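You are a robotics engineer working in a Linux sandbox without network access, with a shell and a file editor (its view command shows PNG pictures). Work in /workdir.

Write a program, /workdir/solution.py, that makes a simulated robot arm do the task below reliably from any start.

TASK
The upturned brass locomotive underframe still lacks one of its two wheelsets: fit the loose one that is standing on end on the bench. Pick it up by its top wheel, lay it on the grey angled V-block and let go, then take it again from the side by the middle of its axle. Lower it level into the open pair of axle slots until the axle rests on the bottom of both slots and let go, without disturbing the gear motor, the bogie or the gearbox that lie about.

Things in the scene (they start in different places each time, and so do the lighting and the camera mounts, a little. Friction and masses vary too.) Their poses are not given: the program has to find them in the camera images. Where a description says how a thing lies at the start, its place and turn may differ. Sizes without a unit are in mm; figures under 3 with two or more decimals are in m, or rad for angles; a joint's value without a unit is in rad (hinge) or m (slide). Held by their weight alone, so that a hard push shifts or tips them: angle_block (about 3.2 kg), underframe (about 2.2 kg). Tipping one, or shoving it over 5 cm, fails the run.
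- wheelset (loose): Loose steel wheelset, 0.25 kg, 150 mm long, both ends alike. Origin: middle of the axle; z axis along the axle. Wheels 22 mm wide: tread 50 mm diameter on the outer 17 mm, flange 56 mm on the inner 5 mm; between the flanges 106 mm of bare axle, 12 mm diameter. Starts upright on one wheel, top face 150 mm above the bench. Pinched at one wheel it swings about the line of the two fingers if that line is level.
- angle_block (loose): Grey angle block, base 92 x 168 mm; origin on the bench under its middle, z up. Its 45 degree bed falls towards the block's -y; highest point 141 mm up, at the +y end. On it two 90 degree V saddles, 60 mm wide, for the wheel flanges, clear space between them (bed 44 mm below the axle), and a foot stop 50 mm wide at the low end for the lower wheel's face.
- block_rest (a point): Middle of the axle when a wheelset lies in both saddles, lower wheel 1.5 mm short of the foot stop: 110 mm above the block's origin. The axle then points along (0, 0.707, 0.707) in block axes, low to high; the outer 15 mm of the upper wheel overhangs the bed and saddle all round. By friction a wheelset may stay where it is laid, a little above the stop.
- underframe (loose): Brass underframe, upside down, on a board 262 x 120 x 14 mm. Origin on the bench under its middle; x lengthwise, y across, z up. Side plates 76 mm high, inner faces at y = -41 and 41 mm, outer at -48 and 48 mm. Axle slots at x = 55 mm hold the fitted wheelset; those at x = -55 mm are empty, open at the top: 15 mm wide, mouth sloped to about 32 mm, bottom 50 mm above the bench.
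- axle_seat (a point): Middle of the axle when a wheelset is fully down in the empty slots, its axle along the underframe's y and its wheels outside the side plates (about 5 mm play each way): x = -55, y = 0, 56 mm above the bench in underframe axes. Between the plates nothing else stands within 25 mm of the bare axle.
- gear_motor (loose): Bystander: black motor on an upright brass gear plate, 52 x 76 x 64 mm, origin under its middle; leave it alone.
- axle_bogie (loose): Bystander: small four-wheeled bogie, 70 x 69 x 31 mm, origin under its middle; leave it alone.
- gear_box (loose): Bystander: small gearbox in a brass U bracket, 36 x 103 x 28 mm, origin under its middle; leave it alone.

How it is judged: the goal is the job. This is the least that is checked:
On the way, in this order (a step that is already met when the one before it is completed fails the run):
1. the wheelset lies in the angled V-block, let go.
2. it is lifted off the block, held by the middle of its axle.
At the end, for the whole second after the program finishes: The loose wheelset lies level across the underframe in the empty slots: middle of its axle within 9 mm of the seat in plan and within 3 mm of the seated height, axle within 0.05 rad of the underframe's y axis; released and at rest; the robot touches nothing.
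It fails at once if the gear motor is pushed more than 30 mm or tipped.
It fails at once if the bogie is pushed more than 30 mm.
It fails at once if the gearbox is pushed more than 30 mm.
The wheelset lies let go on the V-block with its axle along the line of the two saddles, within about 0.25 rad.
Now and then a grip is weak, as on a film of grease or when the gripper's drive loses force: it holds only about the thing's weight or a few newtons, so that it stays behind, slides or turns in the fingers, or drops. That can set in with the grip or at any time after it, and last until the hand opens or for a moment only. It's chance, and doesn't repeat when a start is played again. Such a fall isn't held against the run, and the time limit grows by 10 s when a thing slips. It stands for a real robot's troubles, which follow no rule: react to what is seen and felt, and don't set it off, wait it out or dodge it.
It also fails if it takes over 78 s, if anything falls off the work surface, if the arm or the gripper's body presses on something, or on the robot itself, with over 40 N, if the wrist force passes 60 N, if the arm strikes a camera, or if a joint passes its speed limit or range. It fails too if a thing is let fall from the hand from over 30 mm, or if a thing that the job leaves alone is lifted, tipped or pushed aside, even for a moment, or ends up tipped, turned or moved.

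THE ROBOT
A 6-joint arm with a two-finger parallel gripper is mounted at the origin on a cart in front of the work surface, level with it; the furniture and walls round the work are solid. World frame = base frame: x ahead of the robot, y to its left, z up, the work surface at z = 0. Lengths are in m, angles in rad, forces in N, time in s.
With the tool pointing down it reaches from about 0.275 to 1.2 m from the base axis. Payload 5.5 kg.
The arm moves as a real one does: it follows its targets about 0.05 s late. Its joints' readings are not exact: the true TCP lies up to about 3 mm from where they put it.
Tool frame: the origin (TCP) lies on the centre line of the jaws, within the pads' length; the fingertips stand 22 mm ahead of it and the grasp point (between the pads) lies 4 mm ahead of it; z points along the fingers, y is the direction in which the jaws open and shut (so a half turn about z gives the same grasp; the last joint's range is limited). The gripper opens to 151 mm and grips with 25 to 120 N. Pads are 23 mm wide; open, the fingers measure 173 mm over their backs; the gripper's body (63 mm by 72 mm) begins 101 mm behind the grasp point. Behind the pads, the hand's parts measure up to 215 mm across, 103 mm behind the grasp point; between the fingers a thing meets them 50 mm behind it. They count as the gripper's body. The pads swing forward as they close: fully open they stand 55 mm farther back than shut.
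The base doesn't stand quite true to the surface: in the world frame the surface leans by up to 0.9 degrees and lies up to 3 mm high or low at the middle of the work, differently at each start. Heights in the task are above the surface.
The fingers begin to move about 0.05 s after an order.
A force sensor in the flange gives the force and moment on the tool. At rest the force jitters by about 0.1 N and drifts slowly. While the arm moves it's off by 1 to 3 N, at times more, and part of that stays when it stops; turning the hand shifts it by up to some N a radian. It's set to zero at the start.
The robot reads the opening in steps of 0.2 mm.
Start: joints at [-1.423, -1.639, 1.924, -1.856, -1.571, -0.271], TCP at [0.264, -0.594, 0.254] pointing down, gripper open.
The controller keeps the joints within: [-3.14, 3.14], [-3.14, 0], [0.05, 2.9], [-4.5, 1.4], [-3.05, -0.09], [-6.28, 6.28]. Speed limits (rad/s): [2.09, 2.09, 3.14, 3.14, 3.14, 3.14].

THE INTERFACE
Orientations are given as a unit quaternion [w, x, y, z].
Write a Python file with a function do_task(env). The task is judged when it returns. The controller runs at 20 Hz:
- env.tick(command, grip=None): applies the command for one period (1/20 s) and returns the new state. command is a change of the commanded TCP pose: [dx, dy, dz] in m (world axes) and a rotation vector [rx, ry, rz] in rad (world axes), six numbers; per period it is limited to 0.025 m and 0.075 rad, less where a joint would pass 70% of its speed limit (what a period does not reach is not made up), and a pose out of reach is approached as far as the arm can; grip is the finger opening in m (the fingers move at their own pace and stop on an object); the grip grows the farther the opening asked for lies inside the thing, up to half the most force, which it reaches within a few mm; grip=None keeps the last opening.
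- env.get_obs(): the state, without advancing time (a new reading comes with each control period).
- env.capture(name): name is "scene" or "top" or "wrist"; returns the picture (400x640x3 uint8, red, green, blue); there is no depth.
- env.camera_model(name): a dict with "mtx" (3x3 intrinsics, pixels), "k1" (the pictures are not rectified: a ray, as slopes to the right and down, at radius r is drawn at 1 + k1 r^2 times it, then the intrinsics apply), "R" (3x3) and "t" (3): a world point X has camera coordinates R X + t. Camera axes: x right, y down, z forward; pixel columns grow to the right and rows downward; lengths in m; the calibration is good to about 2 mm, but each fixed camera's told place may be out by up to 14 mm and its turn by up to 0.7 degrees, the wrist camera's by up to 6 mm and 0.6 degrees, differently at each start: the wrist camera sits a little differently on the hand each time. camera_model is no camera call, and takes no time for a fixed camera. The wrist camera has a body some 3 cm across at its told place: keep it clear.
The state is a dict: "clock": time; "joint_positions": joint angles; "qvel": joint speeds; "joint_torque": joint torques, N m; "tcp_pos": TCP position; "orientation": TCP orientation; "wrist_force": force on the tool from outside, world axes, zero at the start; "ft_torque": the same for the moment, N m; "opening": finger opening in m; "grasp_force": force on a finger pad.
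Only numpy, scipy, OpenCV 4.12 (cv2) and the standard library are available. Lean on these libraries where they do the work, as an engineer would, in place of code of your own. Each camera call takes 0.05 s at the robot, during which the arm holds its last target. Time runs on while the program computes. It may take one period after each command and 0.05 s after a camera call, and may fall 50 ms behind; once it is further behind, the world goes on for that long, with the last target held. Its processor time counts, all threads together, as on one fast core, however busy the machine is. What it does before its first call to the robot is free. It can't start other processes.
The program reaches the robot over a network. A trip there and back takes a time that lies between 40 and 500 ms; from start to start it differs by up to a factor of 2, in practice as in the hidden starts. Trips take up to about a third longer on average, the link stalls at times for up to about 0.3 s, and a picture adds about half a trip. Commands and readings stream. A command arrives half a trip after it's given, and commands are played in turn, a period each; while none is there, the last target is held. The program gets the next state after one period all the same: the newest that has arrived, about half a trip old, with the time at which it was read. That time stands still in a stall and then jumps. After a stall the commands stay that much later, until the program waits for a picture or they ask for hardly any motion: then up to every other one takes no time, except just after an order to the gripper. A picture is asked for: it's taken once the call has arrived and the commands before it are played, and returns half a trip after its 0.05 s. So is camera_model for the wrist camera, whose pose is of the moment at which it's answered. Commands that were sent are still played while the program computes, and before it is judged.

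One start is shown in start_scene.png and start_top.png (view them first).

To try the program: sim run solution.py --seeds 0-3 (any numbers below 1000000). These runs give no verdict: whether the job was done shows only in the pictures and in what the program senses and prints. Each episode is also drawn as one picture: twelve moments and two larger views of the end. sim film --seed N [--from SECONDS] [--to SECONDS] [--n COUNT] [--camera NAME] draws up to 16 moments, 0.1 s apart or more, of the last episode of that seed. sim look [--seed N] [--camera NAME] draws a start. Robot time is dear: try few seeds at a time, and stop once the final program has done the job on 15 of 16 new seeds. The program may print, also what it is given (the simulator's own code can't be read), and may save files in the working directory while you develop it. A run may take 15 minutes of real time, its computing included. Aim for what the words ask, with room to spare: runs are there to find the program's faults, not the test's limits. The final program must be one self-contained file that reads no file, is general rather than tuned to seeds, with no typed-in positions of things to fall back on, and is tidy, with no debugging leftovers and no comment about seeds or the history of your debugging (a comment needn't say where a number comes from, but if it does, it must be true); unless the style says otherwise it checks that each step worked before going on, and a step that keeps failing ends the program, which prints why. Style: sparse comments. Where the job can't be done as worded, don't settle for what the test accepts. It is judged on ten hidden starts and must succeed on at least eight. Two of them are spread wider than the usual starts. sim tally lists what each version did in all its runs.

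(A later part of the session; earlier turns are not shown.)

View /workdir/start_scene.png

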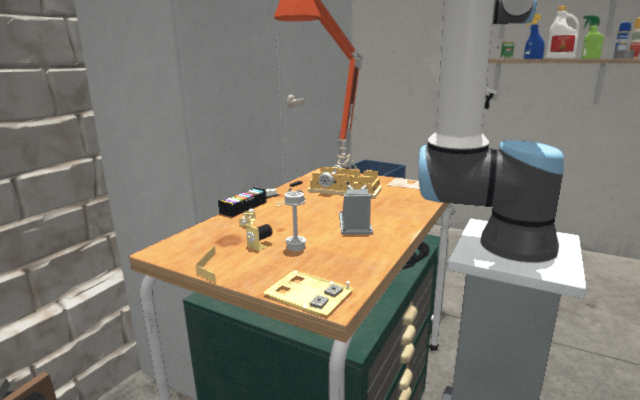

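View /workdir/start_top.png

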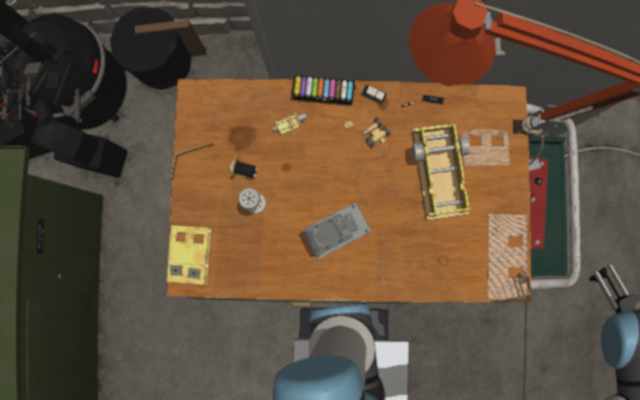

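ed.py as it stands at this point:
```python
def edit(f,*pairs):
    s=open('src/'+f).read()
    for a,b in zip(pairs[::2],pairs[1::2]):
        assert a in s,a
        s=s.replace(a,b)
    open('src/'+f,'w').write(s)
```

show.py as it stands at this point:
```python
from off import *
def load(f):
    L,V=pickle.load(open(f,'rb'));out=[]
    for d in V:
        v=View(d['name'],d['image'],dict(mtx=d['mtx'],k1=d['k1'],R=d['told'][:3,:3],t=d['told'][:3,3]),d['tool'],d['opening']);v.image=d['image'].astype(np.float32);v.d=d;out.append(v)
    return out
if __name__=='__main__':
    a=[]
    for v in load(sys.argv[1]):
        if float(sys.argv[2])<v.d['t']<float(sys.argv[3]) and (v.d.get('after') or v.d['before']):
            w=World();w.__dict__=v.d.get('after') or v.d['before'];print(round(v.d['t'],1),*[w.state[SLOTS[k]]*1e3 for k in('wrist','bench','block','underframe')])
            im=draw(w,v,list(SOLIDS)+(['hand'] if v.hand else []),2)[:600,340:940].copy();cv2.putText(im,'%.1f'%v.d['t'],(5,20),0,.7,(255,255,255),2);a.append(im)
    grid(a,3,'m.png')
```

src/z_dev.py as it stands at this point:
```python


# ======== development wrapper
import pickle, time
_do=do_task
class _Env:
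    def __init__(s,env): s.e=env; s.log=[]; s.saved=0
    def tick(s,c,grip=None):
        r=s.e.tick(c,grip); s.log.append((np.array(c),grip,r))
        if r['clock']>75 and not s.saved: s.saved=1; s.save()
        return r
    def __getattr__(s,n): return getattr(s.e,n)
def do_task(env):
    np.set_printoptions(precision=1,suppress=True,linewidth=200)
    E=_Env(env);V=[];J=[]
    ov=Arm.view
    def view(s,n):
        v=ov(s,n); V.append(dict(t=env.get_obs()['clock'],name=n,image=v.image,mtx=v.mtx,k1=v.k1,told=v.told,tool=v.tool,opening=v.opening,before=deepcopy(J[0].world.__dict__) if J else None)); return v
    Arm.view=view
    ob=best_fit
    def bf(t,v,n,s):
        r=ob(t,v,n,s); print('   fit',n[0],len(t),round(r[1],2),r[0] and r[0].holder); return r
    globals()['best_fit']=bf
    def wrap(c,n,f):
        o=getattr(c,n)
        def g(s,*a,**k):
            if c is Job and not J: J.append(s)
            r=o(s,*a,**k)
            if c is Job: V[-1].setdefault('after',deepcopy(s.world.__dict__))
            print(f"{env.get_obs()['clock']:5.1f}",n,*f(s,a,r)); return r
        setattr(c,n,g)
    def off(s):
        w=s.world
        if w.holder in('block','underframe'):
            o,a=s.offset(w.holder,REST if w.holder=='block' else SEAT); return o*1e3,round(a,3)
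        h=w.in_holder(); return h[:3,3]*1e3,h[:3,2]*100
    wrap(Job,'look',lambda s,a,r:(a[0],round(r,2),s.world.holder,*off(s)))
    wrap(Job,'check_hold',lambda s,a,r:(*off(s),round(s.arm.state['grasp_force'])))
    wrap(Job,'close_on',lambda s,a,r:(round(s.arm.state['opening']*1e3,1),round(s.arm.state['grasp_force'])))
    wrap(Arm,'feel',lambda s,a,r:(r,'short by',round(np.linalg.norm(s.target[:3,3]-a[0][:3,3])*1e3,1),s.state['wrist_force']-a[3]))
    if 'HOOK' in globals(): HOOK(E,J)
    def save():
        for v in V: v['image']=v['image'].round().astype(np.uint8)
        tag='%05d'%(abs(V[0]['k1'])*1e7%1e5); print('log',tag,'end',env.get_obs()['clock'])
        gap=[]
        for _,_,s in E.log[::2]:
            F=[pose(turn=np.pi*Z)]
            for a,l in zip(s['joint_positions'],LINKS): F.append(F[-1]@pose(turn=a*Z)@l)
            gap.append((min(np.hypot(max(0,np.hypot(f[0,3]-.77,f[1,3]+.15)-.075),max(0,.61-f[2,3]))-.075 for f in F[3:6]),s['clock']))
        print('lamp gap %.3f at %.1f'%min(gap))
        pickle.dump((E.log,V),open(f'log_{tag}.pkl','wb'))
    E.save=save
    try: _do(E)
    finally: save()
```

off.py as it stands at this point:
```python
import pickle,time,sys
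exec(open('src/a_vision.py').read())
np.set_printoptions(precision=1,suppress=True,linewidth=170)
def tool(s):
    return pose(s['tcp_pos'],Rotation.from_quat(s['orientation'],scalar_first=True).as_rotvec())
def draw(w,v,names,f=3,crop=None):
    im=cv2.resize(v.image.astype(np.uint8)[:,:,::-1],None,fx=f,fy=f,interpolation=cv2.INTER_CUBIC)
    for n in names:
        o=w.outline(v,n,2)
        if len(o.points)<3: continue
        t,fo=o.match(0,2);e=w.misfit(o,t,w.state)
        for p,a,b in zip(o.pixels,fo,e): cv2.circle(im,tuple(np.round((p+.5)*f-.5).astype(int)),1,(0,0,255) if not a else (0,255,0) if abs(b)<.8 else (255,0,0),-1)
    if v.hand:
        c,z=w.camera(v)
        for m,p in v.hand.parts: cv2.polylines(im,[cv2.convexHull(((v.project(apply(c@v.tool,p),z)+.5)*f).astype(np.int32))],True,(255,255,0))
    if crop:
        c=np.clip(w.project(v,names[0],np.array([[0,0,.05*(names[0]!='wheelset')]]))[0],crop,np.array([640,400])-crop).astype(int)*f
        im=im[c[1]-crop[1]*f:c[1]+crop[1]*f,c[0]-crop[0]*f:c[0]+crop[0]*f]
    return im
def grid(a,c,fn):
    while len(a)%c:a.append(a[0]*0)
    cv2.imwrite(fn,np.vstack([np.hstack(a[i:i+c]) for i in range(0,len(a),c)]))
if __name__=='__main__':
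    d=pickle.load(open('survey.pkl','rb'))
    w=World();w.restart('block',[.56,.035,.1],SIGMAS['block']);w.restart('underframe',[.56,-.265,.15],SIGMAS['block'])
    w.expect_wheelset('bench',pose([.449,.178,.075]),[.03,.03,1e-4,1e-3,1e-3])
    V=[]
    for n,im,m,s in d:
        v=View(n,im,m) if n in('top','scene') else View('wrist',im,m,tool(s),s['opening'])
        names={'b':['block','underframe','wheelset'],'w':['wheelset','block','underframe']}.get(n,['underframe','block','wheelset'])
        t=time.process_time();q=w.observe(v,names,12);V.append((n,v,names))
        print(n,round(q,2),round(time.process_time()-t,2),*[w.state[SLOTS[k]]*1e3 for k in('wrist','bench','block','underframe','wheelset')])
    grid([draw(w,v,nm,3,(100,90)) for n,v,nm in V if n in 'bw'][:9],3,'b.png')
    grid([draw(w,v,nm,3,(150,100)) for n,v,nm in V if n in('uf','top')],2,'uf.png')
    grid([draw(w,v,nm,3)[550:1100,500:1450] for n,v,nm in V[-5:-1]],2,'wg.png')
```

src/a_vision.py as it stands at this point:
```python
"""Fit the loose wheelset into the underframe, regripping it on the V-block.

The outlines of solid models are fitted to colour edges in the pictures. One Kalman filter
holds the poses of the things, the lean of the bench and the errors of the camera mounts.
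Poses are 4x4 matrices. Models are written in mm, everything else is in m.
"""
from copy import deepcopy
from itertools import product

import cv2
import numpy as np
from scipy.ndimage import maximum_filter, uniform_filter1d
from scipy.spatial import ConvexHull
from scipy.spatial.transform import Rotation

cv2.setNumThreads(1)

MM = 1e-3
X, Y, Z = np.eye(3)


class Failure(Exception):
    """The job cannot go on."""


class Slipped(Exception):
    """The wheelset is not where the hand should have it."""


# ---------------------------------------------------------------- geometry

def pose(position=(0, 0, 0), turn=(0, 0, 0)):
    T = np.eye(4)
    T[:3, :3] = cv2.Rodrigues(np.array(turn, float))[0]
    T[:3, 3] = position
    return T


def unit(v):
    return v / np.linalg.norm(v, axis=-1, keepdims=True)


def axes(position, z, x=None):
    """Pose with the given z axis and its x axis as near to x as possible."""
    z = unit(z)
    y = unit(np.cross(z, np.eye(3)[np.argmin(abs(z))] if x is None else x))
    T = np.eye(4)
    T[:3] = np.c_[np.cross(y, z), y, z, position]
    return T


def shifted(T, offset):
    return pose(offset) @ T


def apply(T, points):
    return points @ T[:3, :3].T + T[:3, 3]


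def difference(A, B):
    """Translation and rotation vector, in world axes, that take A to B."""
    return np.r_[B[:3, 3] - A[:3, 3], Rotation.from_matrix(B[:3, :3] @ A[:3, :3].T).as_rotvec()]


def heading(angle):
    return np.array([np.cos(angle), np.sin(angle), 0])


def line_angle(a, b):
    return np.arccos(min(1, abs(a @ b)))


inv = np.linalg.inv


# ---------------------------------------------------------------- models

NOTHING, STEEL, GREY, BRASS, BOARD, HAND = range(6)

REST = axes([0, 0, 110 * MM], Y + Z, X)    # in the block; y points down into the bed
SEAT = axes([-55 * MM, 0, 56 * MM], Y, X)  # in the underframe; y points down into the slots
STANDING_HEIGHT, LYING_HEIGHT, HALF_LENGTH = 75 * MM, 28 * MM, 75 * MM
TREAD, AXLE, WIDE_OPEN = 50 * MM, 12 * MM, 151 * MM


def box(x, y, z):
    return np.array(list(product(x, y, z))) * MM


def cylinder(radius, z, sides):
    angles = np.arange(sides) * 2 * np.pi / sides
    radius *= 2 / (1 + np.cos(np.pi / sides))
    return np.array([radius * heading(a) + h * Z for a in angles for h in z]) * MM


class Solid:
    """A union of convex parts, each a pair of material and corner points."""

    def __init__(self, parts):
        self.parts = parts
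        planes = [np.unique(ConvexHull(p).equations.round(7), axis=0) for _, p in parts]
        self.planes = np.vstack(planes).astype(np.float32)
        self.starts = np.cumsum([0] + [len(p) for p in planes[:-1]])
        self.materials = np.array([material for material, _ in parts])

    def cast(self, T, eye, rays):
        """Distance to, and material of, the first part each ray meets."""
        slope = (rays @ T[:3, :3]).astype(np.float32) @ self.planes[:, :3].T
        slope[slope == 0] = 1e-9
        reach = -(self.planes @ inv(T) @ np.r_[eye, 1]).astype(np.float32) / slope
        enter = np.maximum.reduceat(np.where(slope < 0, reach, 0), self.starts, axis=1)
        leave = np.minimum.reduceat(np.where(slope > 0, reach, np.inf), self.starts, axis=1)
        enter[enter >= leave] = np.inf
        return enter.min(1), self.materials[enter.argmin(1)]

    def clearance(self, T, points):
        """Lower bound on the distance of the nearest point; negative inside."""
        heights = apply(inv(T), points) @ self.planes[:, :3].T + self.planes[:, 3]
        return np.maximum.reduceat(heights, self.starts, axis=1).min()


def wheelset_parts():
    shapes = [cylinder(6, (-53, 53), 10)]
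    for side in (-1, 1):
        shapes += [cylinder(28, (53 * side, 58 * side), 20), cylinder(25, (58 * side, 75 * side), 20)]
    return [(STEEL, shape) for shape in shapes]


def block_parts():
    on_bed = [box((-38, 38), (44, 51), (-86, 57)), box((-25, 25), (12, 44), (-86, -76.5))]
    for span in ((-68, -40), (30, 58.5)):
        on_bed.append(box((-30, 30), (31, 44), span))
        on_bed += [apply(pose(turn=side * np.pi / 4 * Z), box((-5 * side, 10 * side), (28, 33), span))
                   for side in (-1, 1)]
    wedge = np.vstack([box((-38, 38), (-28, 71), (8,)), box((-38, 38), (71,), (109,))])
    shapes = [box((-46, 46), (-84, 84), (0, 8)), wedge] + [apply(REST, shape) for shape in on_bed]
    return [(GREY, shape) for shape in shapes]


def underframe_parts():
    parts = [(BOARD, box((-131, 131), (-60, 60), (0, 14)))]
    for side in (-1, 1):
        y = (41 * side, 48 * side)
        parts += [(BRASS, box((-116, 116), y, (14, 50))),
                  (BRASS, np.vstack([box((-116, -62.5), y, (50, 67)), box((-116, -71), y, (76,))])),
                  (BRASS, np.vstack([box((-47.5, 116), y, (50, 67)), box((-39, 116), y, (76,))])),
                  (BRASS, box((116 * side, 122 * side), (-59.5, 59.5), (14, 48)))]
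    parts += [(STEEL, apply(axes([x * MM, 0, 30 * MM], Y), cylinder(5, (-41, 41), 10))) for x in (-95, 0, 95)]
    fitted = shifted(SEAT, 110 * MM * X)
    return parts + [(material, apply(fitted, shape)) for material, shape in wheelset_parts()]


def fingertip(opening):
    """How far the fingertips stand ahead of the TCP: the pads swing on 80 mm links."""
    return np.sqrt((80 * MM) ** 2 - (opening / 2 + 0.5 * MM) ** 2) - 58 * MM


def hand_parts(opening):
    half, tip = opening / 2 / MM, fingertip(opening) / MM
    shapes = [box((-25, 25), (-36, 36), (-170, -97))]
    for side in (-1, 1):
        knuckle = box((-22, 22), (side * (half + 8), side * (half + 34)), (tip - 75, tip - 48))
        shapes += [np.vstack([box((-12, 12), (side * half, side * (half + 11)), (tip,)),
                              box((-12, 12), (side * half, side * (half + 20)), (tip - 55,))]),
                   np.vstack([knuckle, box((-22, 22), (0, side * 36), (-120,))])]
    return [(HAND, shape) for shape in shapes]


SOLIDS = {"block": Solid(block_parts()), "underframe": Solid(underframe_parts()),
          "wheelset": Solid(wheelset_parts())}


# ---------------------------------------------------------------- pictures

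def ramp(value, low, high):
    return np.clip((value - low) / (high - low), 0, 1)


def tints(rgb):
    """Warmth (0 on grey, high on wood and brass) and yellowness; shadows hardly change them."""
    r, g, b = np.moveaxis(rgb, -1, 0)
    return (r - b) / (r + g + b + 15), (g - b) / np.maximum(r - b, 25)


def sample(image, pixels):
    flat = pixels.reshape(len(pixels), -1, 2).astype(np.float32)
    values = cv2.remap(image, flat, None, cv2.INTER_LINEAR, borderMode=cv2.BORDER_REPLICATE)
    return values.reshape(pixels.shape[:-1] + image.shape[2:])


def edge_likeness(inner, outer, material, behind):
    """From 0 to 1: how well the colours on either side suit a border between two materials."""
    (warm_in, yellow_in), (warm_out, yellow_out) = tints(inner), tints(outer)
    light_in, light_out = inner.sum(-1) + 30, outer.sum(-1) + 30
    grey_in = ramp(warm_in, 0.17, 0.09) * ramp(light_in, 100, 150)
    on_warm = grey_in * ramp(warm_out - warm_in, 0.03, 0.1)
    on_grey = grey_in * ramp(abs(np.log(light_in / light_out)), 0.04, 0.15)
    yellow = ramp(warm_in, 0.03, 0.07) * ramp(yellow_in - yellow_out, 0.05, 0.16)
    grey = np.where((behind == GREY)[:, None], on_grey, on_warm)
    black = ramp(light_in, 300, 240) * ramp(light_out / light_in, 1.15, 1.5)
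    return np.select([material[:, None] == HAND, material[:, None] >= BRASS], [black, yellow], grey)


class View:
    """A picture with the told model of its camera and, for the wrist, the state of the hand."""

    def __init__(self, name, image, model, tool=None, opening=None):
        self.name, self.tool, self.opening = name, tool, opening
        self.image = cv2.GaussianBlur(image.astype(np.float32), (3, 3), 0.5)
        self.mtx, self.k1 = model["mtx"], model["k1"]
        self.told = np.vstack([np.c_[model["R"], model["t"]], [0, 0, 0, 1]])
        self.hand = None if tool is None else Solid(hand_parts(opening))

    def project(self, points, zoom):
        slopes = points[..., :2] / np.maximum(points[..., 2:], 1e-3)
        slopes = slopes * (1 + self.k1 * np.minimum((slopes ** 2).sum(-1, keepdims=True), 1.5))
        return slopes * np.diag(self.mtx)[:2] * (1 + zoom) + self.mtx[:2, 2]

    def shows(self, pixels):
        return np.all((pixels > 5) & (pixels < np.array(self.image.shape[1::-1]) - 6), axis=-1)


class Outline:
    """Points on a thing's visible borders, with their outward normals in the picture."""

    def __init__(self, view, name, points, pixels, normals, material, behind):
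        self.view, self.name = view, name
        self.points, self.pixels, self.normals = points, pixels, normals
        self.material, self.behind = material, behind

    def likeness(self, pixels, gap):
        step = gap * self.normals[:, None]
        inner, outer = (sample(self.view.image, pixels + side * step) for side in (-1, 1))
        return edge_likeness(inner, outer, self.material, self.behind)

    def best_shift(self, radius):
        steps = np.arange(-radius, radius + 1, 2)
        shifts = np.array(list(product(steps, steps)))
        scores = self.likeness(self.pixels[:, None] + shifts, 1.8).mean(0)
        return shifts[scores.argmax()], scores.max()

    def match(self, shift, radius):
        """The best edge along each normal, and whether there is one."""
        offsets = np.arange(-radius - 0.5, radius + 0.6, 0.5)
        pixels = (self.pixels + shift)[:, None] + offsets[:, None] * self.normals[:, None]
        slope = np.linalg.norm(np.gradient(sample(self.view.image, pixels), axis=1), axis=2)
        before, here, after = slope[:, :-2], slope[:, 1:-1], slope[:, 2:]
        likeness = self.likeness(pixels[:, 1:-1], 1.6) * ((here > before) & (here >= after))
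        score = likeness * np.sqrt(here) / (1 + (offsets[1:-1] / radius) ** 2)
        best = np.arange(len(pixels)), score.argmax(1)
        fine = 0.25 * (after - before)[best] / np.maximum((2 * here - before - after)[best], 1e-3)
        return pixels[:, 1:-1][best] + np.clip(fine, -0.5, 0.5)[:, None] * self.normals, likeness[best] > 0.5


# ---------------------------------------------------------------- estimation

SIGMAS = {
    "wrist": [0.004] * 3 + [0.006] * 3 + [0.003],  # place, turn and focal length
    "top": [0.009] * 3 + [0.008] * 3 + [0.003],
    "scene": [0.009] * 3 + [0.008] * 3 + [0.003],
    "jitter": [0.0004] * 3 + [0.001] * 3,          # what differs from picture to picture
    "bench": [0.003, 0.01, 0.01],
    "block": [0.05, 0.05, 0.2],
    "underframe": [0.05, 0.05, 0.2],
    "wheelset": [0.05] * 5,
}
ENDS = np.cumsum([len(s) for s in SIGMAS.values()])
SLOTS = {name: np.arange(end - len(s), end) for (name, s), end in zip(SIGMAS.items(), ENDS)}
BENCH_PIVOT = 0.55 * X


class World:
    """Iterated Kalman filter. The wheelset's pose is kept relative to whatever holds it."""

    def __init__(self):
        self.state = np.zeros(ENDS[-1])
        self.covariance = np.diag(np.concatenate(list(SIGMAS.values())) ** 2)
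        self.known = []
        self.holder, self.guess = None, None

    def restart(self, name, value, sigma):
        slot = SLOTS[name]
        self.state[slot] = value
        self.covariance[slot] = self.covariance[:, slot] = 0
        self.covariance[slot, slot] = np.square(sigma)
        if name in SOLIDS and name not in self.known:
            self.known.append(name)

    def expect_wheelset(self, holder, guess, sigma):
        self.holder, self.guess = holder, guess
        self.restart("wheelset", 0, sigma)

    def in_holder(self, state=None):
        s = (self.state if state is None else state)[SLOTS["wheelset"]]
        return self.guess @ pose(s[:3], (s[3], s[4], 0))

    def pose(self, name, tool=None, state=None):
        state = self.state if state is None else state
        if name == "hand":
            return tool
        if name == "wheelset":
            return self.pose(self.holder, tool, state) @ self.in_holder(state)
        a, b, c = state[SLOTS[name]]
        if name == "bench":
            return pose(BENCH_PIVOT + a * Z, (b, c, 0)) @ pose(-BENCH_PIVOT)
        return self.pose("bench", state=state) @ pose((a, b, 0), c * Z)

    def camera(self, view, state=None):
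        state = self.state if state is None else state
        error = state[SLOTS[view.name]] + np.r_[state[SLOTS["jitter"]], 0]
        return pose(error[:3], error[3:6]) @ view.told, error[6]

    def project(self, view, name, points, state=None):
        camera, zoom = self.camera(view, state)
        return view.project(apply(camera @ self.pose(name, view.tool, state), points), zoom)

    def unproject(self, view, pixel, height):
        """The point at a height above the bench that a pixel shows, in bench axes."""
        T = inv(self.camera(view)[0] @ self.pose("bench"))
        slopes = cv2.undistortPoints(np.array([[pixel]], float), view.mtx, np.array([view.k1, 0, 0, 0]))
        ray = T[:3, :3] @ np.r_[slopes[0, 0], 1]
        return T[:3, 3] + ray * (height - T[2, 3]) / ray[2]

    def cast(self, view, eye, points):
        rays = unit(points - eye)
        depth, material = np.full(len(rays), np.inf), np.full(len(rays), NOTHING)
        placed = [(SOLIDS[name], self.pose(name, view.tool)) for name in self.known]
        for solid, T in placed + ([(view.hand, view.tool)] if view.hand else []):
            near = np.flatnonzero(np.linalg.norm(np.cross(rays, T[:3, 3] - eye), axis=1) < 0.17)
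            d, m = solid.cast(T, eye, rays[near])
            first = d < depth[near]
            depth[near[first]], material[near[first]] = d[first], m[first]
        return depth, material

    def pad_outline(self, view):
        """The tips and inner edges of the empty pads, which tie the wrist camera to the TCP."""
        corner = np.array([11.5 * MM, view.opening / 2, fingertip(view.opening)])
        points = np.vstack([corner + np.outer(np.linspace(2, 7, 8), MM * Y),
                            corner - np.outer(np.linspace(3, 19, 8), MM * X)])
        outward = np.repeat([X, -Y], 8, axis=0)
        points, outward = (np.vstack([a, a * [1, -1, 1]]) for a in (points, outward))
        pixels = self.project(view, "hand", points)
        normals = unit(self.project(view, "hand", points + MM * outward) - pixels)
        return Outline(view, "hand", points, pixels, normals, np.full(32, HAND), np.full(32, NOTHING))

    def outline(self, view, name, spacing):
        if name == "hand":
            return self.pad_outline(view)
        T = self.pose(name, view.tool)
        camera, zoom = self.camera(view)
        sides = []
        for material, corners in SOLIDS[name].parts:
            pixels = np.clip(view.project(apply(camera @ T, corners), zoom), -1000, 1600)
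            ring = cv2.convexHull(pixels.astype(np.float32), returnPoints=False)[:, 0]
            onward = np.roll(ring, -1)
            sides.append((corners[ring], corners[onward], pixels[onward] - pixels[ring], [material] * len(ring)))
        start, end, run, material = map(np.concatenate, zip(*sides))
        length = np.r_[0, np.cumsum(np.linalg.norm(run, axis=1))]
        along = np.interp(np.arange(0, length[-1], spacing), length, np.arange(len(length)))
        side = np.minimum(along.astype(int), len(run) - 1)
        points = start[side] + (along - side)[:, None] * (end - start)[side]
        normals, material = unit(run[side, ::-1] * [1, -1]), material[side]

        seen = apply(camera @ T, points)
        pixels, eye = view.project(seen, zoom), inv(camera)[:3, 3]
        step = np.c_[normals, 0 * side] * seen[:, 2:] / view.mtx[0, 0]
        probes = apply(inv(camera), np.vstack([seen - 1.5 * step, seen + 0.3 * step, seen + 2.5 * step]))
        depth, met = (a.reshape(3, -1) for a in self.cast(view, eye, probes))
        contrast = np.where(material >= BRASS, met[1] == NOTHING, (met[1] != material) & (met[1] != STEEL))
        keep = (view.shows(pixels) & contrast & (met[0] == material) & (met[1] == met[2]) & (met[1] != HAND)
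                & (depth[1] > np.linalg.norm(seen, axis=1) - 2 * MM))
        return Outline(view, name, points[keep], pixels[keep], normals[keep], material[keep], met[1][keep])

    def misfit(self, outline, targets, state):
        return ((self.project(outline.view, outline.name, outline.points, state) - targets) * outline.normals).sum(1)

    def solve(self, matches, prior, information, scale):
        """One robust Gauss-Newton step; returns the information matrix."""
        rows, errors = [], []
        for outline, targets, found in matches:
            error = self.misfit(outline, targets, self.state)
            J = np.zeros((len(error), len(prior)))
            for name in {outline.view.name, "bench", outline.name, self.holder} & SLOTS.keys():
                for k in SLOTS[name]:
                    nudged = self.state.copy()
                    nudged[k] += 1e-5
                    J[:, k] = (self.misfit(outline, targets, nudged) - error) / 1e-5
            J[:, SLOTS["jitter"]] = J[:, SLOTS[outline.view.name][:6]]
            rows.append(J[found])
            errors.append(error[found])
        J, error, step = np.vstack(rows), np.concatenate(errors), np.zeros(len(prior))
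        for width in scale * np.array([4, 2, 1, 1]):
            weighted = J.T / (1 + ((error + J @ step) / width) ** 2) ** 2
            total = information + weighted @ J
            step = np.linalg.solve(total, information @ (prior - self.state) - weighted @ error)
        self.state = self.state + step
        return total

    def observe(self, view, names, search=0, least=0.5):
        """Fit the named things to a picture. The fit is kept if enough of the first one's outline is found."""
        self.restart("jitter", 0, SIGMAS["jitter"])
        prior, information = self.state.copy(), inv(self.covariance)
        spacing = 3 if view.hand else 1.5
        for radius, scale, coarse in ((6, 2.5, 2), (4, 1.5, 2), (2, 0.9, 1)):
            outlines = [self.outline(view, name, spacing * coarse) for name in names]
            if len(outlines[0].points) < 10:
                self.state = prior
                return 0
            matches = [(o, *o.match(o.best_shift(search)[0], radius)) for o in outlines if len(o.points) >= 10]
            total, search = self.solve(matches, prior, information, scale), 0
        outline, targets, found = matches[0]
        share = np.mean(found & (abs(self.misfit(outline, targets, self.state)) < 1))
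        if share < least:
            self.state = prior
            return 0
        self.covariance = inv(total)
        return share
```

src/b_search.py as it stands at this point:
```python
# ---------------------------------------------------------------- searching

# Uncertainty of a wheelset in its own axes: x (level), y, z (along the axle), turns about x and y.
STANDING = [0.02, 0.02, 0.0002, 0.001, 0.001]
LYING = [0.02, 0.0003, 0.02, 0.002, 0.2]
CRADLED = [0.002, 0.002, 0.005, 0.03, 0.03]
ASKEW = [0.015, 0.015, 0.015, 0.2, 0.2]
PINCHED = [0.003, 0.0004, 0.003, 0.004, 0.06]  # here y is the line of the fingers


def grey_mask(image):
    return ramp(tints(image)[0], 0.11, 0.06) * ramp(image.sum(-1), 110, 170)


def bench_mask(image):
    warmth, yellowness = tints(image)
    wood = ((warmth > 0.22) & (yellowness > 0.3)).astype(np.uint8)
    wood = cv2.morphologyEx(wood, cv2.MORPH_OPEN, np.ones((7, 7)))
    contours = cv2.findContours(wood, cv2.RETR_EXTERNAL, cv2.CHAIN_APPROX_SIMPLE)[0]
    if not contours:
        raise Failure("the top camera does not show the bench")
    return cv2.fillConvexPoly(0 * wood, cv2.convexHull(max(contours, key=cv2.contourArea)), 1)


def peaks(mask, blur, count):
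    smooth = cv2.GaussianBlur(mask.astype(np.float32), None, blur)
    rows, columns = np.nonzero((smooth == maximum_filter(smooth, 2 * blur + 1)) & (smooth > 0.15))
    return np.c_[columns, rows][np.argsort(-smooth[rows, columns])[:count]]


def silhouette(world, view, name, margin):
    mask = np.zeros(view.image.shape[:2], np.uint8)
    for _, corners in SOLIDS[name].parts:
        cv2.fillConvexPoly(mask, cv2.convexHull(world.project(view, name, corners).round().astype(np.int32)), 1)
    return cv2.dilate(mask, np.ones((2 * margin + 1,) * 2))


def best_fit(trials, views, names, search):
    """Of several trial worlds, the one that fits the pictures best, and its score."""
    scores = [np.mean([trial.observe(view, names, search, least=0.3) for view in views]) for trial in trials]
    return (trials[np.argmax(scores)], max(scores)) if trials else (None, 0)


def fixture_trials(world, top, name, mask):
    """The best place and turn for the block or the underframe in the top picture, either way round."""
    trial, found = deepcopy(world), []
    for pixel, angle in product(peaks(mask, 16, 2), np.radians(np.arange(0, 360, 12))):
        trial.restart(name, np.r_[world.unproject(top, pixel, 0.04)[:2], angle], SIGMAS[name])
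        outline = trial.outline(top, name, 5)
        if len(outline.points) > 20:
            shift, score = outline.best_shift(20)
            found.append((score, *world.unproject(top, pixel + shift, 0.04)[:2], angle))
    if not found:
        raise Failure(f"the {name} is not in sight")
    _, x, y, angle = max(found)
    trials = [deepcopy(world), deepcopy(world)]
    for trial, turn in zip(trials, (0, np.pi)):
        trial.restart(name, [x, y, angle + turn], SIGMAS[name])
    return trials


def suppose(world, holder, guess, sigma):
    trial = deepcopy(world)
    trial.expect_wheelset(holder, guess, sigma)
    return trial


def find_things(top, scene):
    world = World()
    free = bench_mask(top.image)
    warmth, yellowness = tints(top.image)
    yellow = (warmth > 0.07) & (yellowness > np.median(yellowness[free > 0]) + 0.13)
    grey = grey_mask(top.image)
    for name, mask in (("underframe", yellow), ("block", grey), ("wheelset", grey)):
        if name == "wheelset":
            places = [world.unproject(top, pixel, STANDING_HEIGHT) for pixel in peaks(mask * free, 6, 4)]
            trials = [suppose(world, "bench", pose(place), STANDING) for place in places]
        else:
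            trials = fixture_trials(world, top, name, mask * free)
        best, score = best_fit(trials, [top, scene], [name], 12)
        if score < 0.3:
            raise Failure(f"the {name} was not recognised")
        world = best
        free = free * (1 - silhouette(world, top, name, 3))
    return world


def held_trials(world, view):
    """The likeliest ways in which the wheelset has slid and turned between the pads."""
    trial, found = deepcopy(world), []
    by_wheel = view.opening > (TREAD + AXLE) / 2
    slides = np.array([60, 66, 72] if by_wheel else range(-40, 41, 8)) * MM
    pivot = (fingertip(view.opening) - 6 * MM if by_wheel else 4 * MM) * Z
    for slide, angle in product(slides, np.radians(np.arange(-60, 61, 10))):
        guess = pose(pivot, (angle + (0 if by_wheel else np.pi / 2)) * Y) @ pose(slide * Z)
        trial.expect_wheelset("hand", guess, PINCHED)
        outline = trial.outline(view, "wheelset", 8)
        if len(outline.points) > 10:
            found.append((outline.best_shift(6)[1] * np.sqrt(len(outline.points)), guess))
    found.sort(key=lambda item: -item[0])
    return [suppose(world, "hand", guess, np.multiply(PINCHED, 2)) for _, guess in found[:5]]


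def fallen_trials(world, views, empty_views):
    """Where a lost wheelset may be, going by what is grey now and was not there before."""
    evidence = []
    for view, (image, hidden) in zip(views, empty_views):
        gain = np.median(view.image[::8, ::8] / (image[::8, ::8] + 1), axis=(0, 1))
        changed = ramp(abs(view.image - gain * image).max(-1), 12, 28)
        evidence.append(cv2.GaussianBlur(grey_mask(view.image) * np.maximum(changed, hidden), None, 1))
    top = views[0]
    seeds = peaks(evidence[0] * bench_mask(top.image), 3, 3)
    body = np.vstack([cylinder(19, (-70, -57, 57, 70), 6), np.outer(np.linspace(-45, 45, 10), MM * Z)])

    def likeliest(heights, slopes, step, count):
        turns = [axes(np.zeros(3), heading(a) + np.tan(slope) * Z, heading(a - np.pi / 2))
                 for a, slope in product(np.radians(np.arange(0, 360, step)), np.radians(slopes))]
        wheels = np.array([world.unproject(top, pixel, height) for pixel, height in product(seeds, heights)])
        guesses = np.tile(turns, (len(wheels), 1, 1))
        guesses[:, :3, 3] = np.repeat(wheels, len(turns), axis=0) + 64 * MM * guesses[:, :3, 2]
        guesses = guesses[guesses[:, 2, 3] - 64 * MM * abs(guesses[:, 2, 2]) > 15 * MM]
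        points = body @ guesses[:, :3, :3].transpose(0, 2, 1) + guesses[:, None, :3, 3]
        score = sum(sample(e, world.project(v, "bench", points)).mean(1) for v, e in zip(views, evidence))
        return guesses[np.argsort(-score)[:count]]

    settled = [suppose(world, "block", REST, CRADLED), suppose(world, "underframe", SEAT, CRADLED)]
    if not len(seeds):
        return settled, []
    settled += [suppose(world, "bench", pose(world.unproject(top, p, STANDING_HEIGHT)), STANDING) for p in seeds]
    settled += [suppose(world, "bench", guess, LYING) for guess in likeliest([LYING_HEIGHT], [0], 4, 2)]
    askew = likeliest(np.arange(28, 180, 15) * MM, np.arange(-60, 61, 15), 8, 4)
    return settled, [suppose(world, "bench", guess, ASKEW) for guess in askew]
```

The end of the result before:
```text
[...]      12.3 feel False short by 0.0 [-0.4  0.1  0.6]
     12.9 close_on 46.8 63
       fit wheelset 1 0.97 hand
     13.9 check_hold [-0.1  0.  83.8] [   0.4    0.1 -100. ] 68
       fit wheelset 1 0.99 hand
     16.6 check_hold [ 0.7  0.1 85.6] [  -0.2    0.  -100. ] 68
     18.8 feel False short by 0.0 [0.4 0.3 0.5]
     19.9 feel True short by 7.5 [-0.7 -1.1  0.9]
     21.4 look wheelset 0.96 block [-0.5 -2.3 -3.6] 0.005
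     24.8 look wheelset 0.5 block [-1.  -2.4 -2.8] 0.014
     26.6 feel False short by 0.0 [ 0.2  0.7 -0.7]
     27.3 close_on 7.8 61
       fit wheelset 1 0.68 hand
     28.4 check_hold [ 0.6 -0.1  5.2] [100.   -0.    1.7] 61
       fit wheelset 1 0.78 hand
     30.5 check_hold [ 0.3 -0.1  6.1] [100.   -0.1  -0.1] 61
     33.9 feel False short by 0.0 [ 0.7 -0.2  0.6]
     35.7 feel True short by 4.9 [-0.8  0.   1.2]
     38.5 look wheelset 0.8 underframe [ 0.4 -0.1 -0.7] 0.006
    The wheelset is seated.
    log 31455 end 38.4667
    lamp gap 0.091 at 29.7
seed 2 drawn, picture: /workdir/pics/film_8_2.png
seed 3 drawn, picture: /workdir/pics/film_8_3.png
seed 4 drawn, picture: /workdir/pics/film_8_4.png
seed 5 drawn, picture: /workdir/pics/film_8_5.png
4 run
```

```bash
cd /workdir; mkdir -p caps; cat > cap.py <<'E'
import pickle,os
def do_task(env):
    d={n:(env.capture(n),env.camera_model(n)) for n in('top','scene')}
    pickle.dump(d,open('cap_%05d.pkl'%(int(d['top'][0].sum())%100000),'wb'))
E
sim run cap.py --seeds 2-15 | grep -c ran; mv cap_*.pkl caps/; mv log_31455.pkl log_s5.pkl
sed -i "s/abs(V\[0\]\['k1'\])\*1e7%1e5/int(V[0]['image'].sum())%100000/" src/z_dev.py
sed -i "s#exec(open('src/a_vision.py').read())#exec(open('src/a_vision.py').read()+open('src/b_search.py').read())#" off.py
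cat > coarse.py <<'E'
from off import *
import off,glob
ob=off.best_fit
def bf(t,v,n,s):
    sc=[[x.observe(i,n,s,least=.3) for i in v] for x in deepcopy(t)];print(n[0],(np.array(sc)*100).astype(int).tolist(),end=' ');return ob(t,v,n,s)
off.best_fit=bf
a=[]
for f in sorted(glob.glob('caps/*')):
    d=pickle.load(open(f,'rb'));v=[View(n,*d[n]) for n in('top','scene')]
    try: w=find_things(*v);print(w.state[SLOTS['block']]*100,w.state[SLOTS['underframe']]*100)
    except Failure as e: w=World();print(e)
    a.append(draw(w,v[0],w.known,1)[50:330,140:580])
grid(a,4,'m.png')
E
python3 coarse.py
```

View /workdir/m.png

```text
14
underframe [[90, 60], [65, 34]] block [[100, 98], [100, 36]] wheelset [[90, 90], [0, 0], [0, 0], [30, 0]] [45.   3.4 -4.8] [ 52.3 -14.6  20.7]
underframe [[86, 78], [59, 58]] block [[97, 91], [78, 38]] wheelset [[96, 93], [0, 0], [32, 0], [0, 0]] [59.6  7.5 -3.4] [ 47.3 -14.3   8.2]
underframe [[0, 0], [0, 0]] the underframe was not recognised
underframe [[83, 30], [59, 0]] block [[86, 40], [96, 91]] wheelset [[96, 63], [0, 0], [30, 0], [0, 0]] [ 55.1  -0.9 597.5] [ 63.  -21.8  -4.7]
underframe [[89, 55], [63, 39]] block [[97, 87], [77, 42]] wheelset [[93, 77], [0, 0], [0, 0], [0, 0]] [ 57.9  -2.9 579.4] [ 50.1 -26.4  22.3]
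underframe [[0, 0], [0, 0]] the underframe was not recognised
underframe [[90, 33], [62, 0]] block [[79, 37], [99, 89]] wheelset [[94, 85], [0, 0], [30, 0], [30, 0]] [ 56.8   8.7 616.2] [ 62.5 -14.   -1.9]
underframe [[72, 72], [50, 51]] block [[94, 41], [98, 92]] wheelset [[100, 99], [0, 0], [0, 0], [0, 0]] [ 50.1   6.6 618.8] [ 52.4 -21.3 614.1]
underframe [[86, 50], [57, 39]] block [[97, 97], [74, 40]] wheelset [[94, 99], [30, 0], [0, 0], [0, 0]] [ 56.5  12.8 587.7] [ 47.  -25.2 -10.6]
underframe [[84, 71], [55, 56]] block [[85, 0], [94, 93]] wheelset [[92, 90], [0, 0], [0, 0], [0, 0]] [ 53.8   9.2 657.9] [ 58.3 -14.5  20.8]
underframe [[73, 63], [49, 39]] block [[99, 56], [76, 0]] wheelset [[100, 100], [0, 0], [30, 0], [0, 0]] [63.7 14.9 -1.3] [ 51.5 -22.2 612.6]
underframe [[87, 75], [57, 56]] block [[97, 85], [84, 37]] wheelset [[93, 89], [0, 0], [0, 0], [0, 0]] [ 50.5  13.8 587.7] [ 50.9 -28.5  -7.6]
underframe [[0, 0], [0, 0]] the underframe was not recognised
underframe [[80, 50], [41, 0]] block [[98, 0], [100, 94]] wheelset [[98, 87], [0, 0], [0, 0], [0, 0]] [ 44.9   1.7 611.1] [ 59.2 -17.7  -4.5]
```

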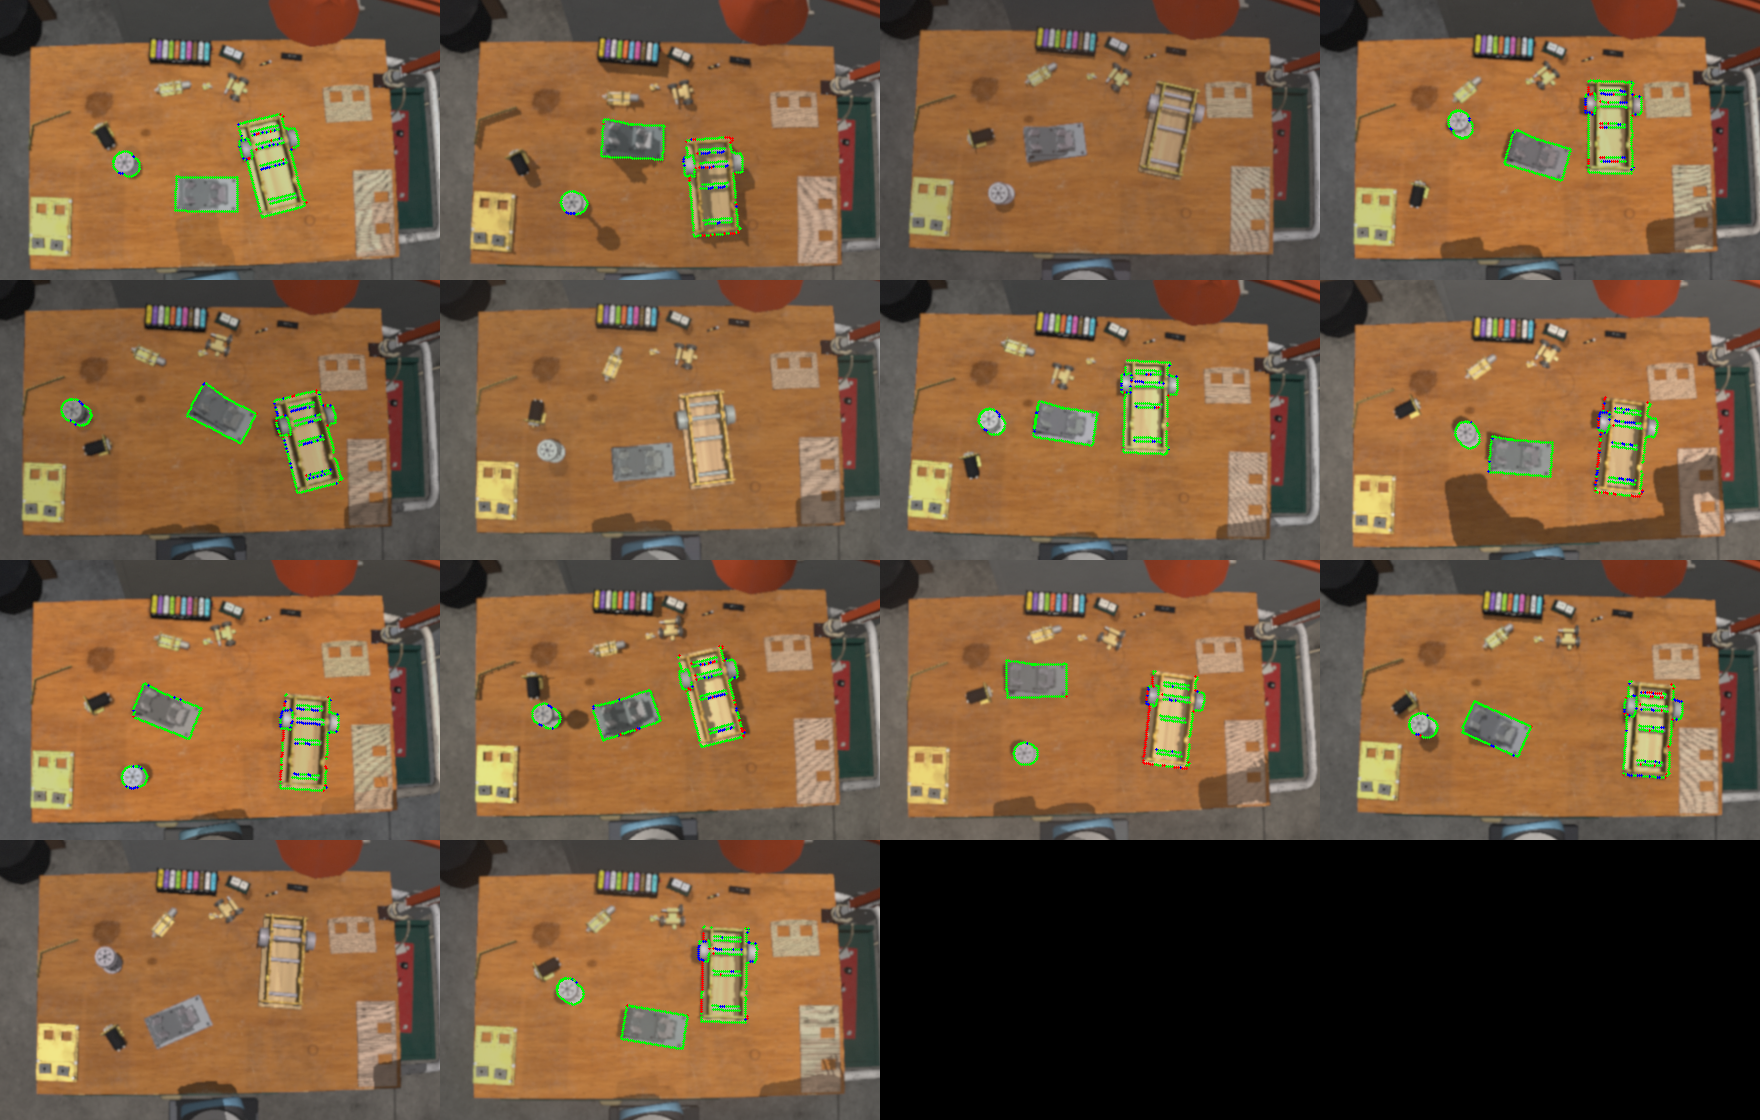

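```bash
cd /workdir; python3 - <<'E'
from ed import edit
edit('a_vision.py',
'REST = axes([0, 0, 110 * MM], Y + Z, X)    # in','REST = axes([0, -3 * MM, 110 * MM], Y + Z, X)  # in',
'SEAT = axes([-55 * MM, 0, 56 * MM], Y, X)  #','SEAT = axes([-55 * MM, 0, 56 * MM], Y, X)      #',
'(44, 51), (-86, 57)), box((-25, 25), (12, 44), (-86, -76.5))','(44, 53), (-84, 59)), box((-25, 25), (12, 44), (-84, -76.5))',
'((-68, -40), (30, 58.5))','((-65, -38), (32, 60))','(31, 44)','(33, 44)','(-5 * side, 10 * side), (28, 33)','(-7 * side, 9 * side), (28, 34)',
'''    on_warm = grey_in * ramp(warm_out - warm_in, 0.03, 0.1)
''','''    paler = ramp(warm_out - warm_in, 0.03, 0.1)
''','ramp(warm_in, 0.03, 0.07) * ramp(yellow_in - yellow_out, 0.05, 0.16)','ramp(warm_in, 0.03, 0.07) * np.maximum(ramp(yellow_in - yellow_out, 0.04, 0.14), paler)',
'on_grey, on_warm)','on_grey, grey_in * paler)',
'''    "bench": [0.003''','''    "edge bias": [0.4] * 6,                        # pixels, for each material
    "bench": [0.003''',
'''        return ((self.project(outline.view, outline.name, outline.points, state) - targets) * outline.normals).sum(1)
''','''        pixels = self.project(outline.view, outline.name, outline.points, state)
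        return ((pixels - targets) * outline.normals).sum(1) + state[SLOTS["edge bias"]][outline.material]
''','"bench", outline.name, self.holder}','"edge bias", "bench", outline.name, self.holder}',
'''        self.restart("jitter", 0, SIGMAS["jitter"])
''','''        for name in ("jitter", "edge bias"):
            self.restart(name, 0, SIGMAS[name])
''','information, scale):','information, scale, trust):','weighted = J.T /','weighted = trust * J.T /','information, scale), 0','information, scale, trust), 0',
'spacing = 3 if view.hand else 1.5','spacing, trust = (3, 1) if view.hand else (1.5, 0.2)',
'share = np.mean(found & (abs(self.misfit(outline, targets, self.state)) < 1))','''fitting = found & (abs(self.misfit(outline, targets, self.state)) < 1)
        share = np.average(fitting, weights=np.where(outline.behind == GREY, 0.25, 1))''',
'cylinder(28, (53','cylinder(27.7, (53')
edit('b_search.py','''    warmth, yellowness = tints(top.image)
    yellow = (warmth > 0.07) & (yellowness > np.median(yellowness[free > 0]) + 0.13)
''','''    warmth, yellowness = (tint - np.median(tint[free > 0]) for tint in tints(top.image))
    not_wood = (warmth < -0.06) | (yellowness > 0.1)
''','(("underframe", yellow), ("block", grey),','(("block", grey), ("underframe", not_wood),','peaks(mask, 16, 2)','peaks(mask, 18, 3)',
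'PINCHED = [0.003,','PINCHED = [0.001,','np.multiply(PINCHED, 2)','np.multiply(PINCHED, [6, 1, 2, 1, 2])')
E
python3 coarse.py
cat > rep.py <<'E'
from show import *
V=load(sys.argv[1]);w=find_things(*V[:2])
for i,v in enumerate(V[2:]):
    a=v.d['after'];b=v.d['before']
    first=['underframe','block','block'][i] if i<3 else 'wheelset'
    if a['holder']!=w.holder:
        if a['holder']=='hand': w.expect_wheelset('hand',b['guess'],PINCHED)
        else: w.expect_wheelset(a['holder'],REST if a['holder']=='block' else SEAT,CRADLED)
    elif w.holder=='hand': w.expect_wheelset('hand',w.in_holder(),PINCHED)
    q=w.observe(v,[first]+[k for k in SOLIDS if k!=first]+['hand']*(w.holder!='hand' and len(sys.argv)<3),36 if i==0 else 4,.3)
    h=w.in_holder();h=inv({'block':REST,'underframe':SEAT}.get(w.holder,np.eye(4)))@h
    o=w.pad_outline(v);t,f=o.match(0,2);e=np.where(f,w.misfit(o,t,w.state),np.nan).reshape(4,8)
    print(round(q,2),w.holder,h[:3,3]*1e3,h[:3,2]*100,*[w.state[SLOTS[k]]*1e3 for k in('wrist','bench')],w.state[SLOTS['edge bias']][1:],np.median(e,1))
E
python3 rep.py log_s5.pkl; python3 rep.py log_s5.pkl nohand
```

```text
block [[98, 81], [97, 39]] underframe [[90, 73], [65, 57]] wheelset [[94, 92], [0, 0], [0, 0], [30, 0]] [45.1  3.1 -5.1] [ 52.4 -14.9  20.5]
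block [[99, 84], [75, 34]] underframe [[94, 78], [66, 58]] wheelset [[93, 93], [0, 0], [0, 0], [0, 0]] [59.3  7.8 -3. ] [ 47.1 -14.    8.1]
block [[100, 88], [85, 38]] underframe [[94, 74], [65, 53]] wheelset [[92, 96], [0, 0], [30, 0], [0, 0]] [57.5 11.6 15. ] [ 61.9 -20.4 608.9]
block [[81, 34], [96, 80]] underframe [[81, 68], [59, 49]] wheelset [[94, 66], [0, 0], [32, 0], [0, 0]] [ 54.8  -0.3 597.4] [ 62.5 -21.   -4.9]
block [[98, 82], [77, 41]] underframe [[91, 84], [67, 59]] wheelset [[96, 76], [0, 0], [0, 0], [0, 0]] [ 58.   -3.1 579.8] [ 50.2 -26.7  22.1]
block [[100, 0], [100, 82]] underframe [[93, 89], [58, 62]] wheelset [[97, 98], [0, 0], [0, 0], [0, 0]] [ 45.2   5.6 635.1] [ 51.2 -11.9   9.9]
block [[81, 0], [97, 75]] underframe [[91, 67], [61, 45]] wheelset [[97, 91], [0, 0], [30, 0], [30, 0]] [ 56.8   9.  616.1] [ 62.4 -13.6  -2.2]
block [[96, 84], [94, 40]] underframe [[88, 89], [62, 61]] wheelset [[100, 98], [0, 0], [30, 0], [0, 0]] [49.7  6.5 -9.3] [ 52.  -21.2 614.1]
block [[98, 93], [73, 36]] underframe [[90, 66], [61, 51]] wheelset [[92, 99], [0, 0], [0, 0], [0, 0]] [ 56.4  13.2 587.5] [ 46.8 -24.8 617.4]
block [[83, 32], [94, 81]] underframe [[86, 91], [57, 62]] wheelset [[97, 90], [0, 0], [0, 0], [0, 0]] [ 53.6   9.3 657.9] [ 58.2 -14.4  20.7]
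block [[96, 54], [75, 0]] underframe [[90, 75], [64, 56]] wheelset [[100, 95], [0, 0], [0, 0], [0, 0]] [63.7 15.  -1.3] [ 51.5 -22.1 612.8]
block [[97, 80], [96, 36]] underframe [[88, 83], [58, 64]] wheelset [[94, 95], [0, 0], [0, 0], [0, 0]] [ 50.2  13.6 588. ] [ 50.5 -28.7  -7.7]
block [[100, 83], [100, 46]] underframe [[86, 84], [61, 64]] wheelset [[85, 61], [0, 0], [0, 0], [0, 0]] [46.2 11.6 40.1] [ 62.8 -17.9 618.7]
block [[99, 85], [99, 30]] underframe [[90, 78], [62, 62]] wheelset [[100, 87], [0, 0], [0, 0], [31, 0]] [ 44.6   2.1 611. ] [ 58.9 -17.3  -4.8]
0.79 bench [540.7 236.3  75. ] [  0.   0. 100.] [-0.5 -1.   2.1 -0.7 -1.2 -2.1 -0.2] [ 0.4 -0.4  5.1] [ 0.1 -0.2 -0.6  0.   0.1] [-0.2 -0.   0.1 -0.1]
0.95 bench [541.6 234.7  75. ] [  0.   0. 100.] [-0.8 -1.5  2.3 -2.7 -0.3 -3.8  1. ] [ 0.4 -0.6  4.2] [ 0.4 -0.1  0.  -0.8 -0.2] [ 0.3  0.   0.4 -0.5]
0.99 bench [541.1 235.6  75. ] [ -0.   0. 100.] [-0.9 -2.6  3.3 -7.3  0.1 -3.5  0.4] [ 1.6 -1.9  3. ] [-0.3 -0.1 -0.6  0.2 -0.1] [-0.2 -0.   0.1  0.2]
1.0 bench [541.  235.5  75. ] [ -0.   0. 100.] [-0.7 -2.6  3.2 -7.3 -0.7 -4.   0.5] [ 1.3 -2.2  3.9] [ 0.1 -0.2 -0.2  0.4 -0.1] [-0.1  0.2 -0.1 -0.2]
1.0 bench [540.8 235.4  75.1] [ -0.   0. 100.] [-0.4 -2.5  3.2 -7.  -1.7 -4.   0.1] [ 1.3 -2.8  4.8] [-0.1  0.1 -0.4  0.  -0.1] [-0.2  0.1 -0.   0. ]
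1.0 hand [-0.6  0.3 80.8] [   0.3   -0.1 -100. ] [-0.4 -2.4  3.4 -6.6 -2.  -3.9 -0.2] [ 1.4 -3.1  5.1] [-0.   0.1 -0.4 -0.   0. ] [-0.5  nan -0.1  nan]
0.89 hand [-0.6  0.2 81.4] [   0.3   -0.4 -100. ] [-0.3 -2.   3.7 -4.9 -2.  -3.8  0.2] [ 1.6 -3.   6.8] [-0.1 -0.3 -0.2  0.1  0. ] [-0.7  nan -0.3  nan]
0.93 block [ 0.1 -0.4 -0.3] [  0.2   0.2 100. ] [-0.3 -1.9  3.8 -4.6 -2.1 -3.9  0.5] [ 1.6 -3.1  7.3] [-0.1 -0.4  0.  -0.  -0. ] [-0.2  0.  -0.4  0.1]
0.62 block [-0.1 -0.8 -1.1] [ -0.   1. 100.] [-0.2 -1.8  4.2 -3.8 -2.8 -4.   0.9] [ 1.8 -3.6  7.8] [-0.1 -0.1 -0.6 -0.   0. ] [ 0.1  1.2  0.  -0.8]
0.8 bench [539.9 236.6  75. ] [  0.   0. 100.] [-1.3 -0.8  1.  -0.5 -1.3 -1.1 -0.2] [-0.6  0.   5. ] [ 0.1 -0.2 -0.6  0.   0. ] [-0.5  0.6 -0.4 -1.5]
0.98 bench [541.1 235.5  75. ] [  0.  -0. 100.] [-1.7 -0.9  1.3 -3.6 -0.6 -2.3  0.7] [-0.8 -0.   3.8] [ 0.2 -0.1  0.  -0.5  0. ] [-0.1  1.5 -0.3  nan]
1.0 bench [541.1 235.5  75. ] [ -0.    0.1 100. ] [-0.3 -1.   1.5 -5.4 -1.5 -3.2  0.4] [-0.9 -1.8  4.4] [-0.2 -0.  -0.5  0.3  0. ] [-1.6 -0.7 -1.3  0.1]
1.0 bench [541.1 235.5  75.1] [ -0.    0.1 100. ] [-0.4 -1.3  1.5 -6.  -1.5 -4.1  0.9] [-0.9 -1.8  4.8] [ 0.1 -0.3 -0.2  0.4  0. ] [-1.4 -0.4 -1.3 -0.5]
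1.0 bench [540.8 235.4  75.1] [ -0.    0.1 100. ] [ 0.  -1.3  1.7 -5.8 -2.8 -4.1  0.8] [-1.  -3.1  5.8] [-0.   0.1 -0.3  0.   0. ] [-1.6 -0.7  nan -0. ]
1.0 hand [-0.4  0.1 82.1] [   0.4   -0.2 -100. ] [ 0.3 -1.5  2.9 -5.4 -3.3 -3.8  0.6] [ 0.  -3.6  6.3] [-0.   0.1 -0.3  0.   0. ] [-1.7  nan -1.   nan]
0.9 hand [-0.4 -0.  82.1] [   0.3   -0.5 -100. ] [ 0.2 -1.   3.8 -3.5 -3.  -4.1  0.9] [ 0.8 -3.6  8. ] [-0.1 -0.3 -0.1  0.1  0. ] [-1.4  nan -1.   nan]
0.93 block [ 0.1 -0.7 -0.8] [  0.2   0.4 100. ] [ 0.2 -0.9  3.9 -3.  -3.  -4.   1.1] [ 0.8 -3.7  8.4] [-0.1 -0.3  0.   0.1  0. ] [-1.2 -0.5 -1.   0.8]
0.6 block [-0.2 -1.1 -1.2] [  0.1   1.4 100. ] [-0.  -1.6  4.4 -3.1 -3.  -4.2  1.4] [ 1.4 -3.5  8.2] [-0.  -0.1 -0.4 -0.   0. ] [ 0.3  1.   0.1 -0.7]
Traceback (most recent call last):
  File "/workdir/rep.py", line 4, in <module>
    a=v.d['after'];b=v.d['before']
      ~~~^^^^^^^^^
KeyError: 'after'
Traceback (most recent call last):
  File "/workdir/rep.py", line 4, in <module>
    a=v.d['after'];b=v.d['before']
      ~~~^^^^^^^^^
KeyError: 'after'
```

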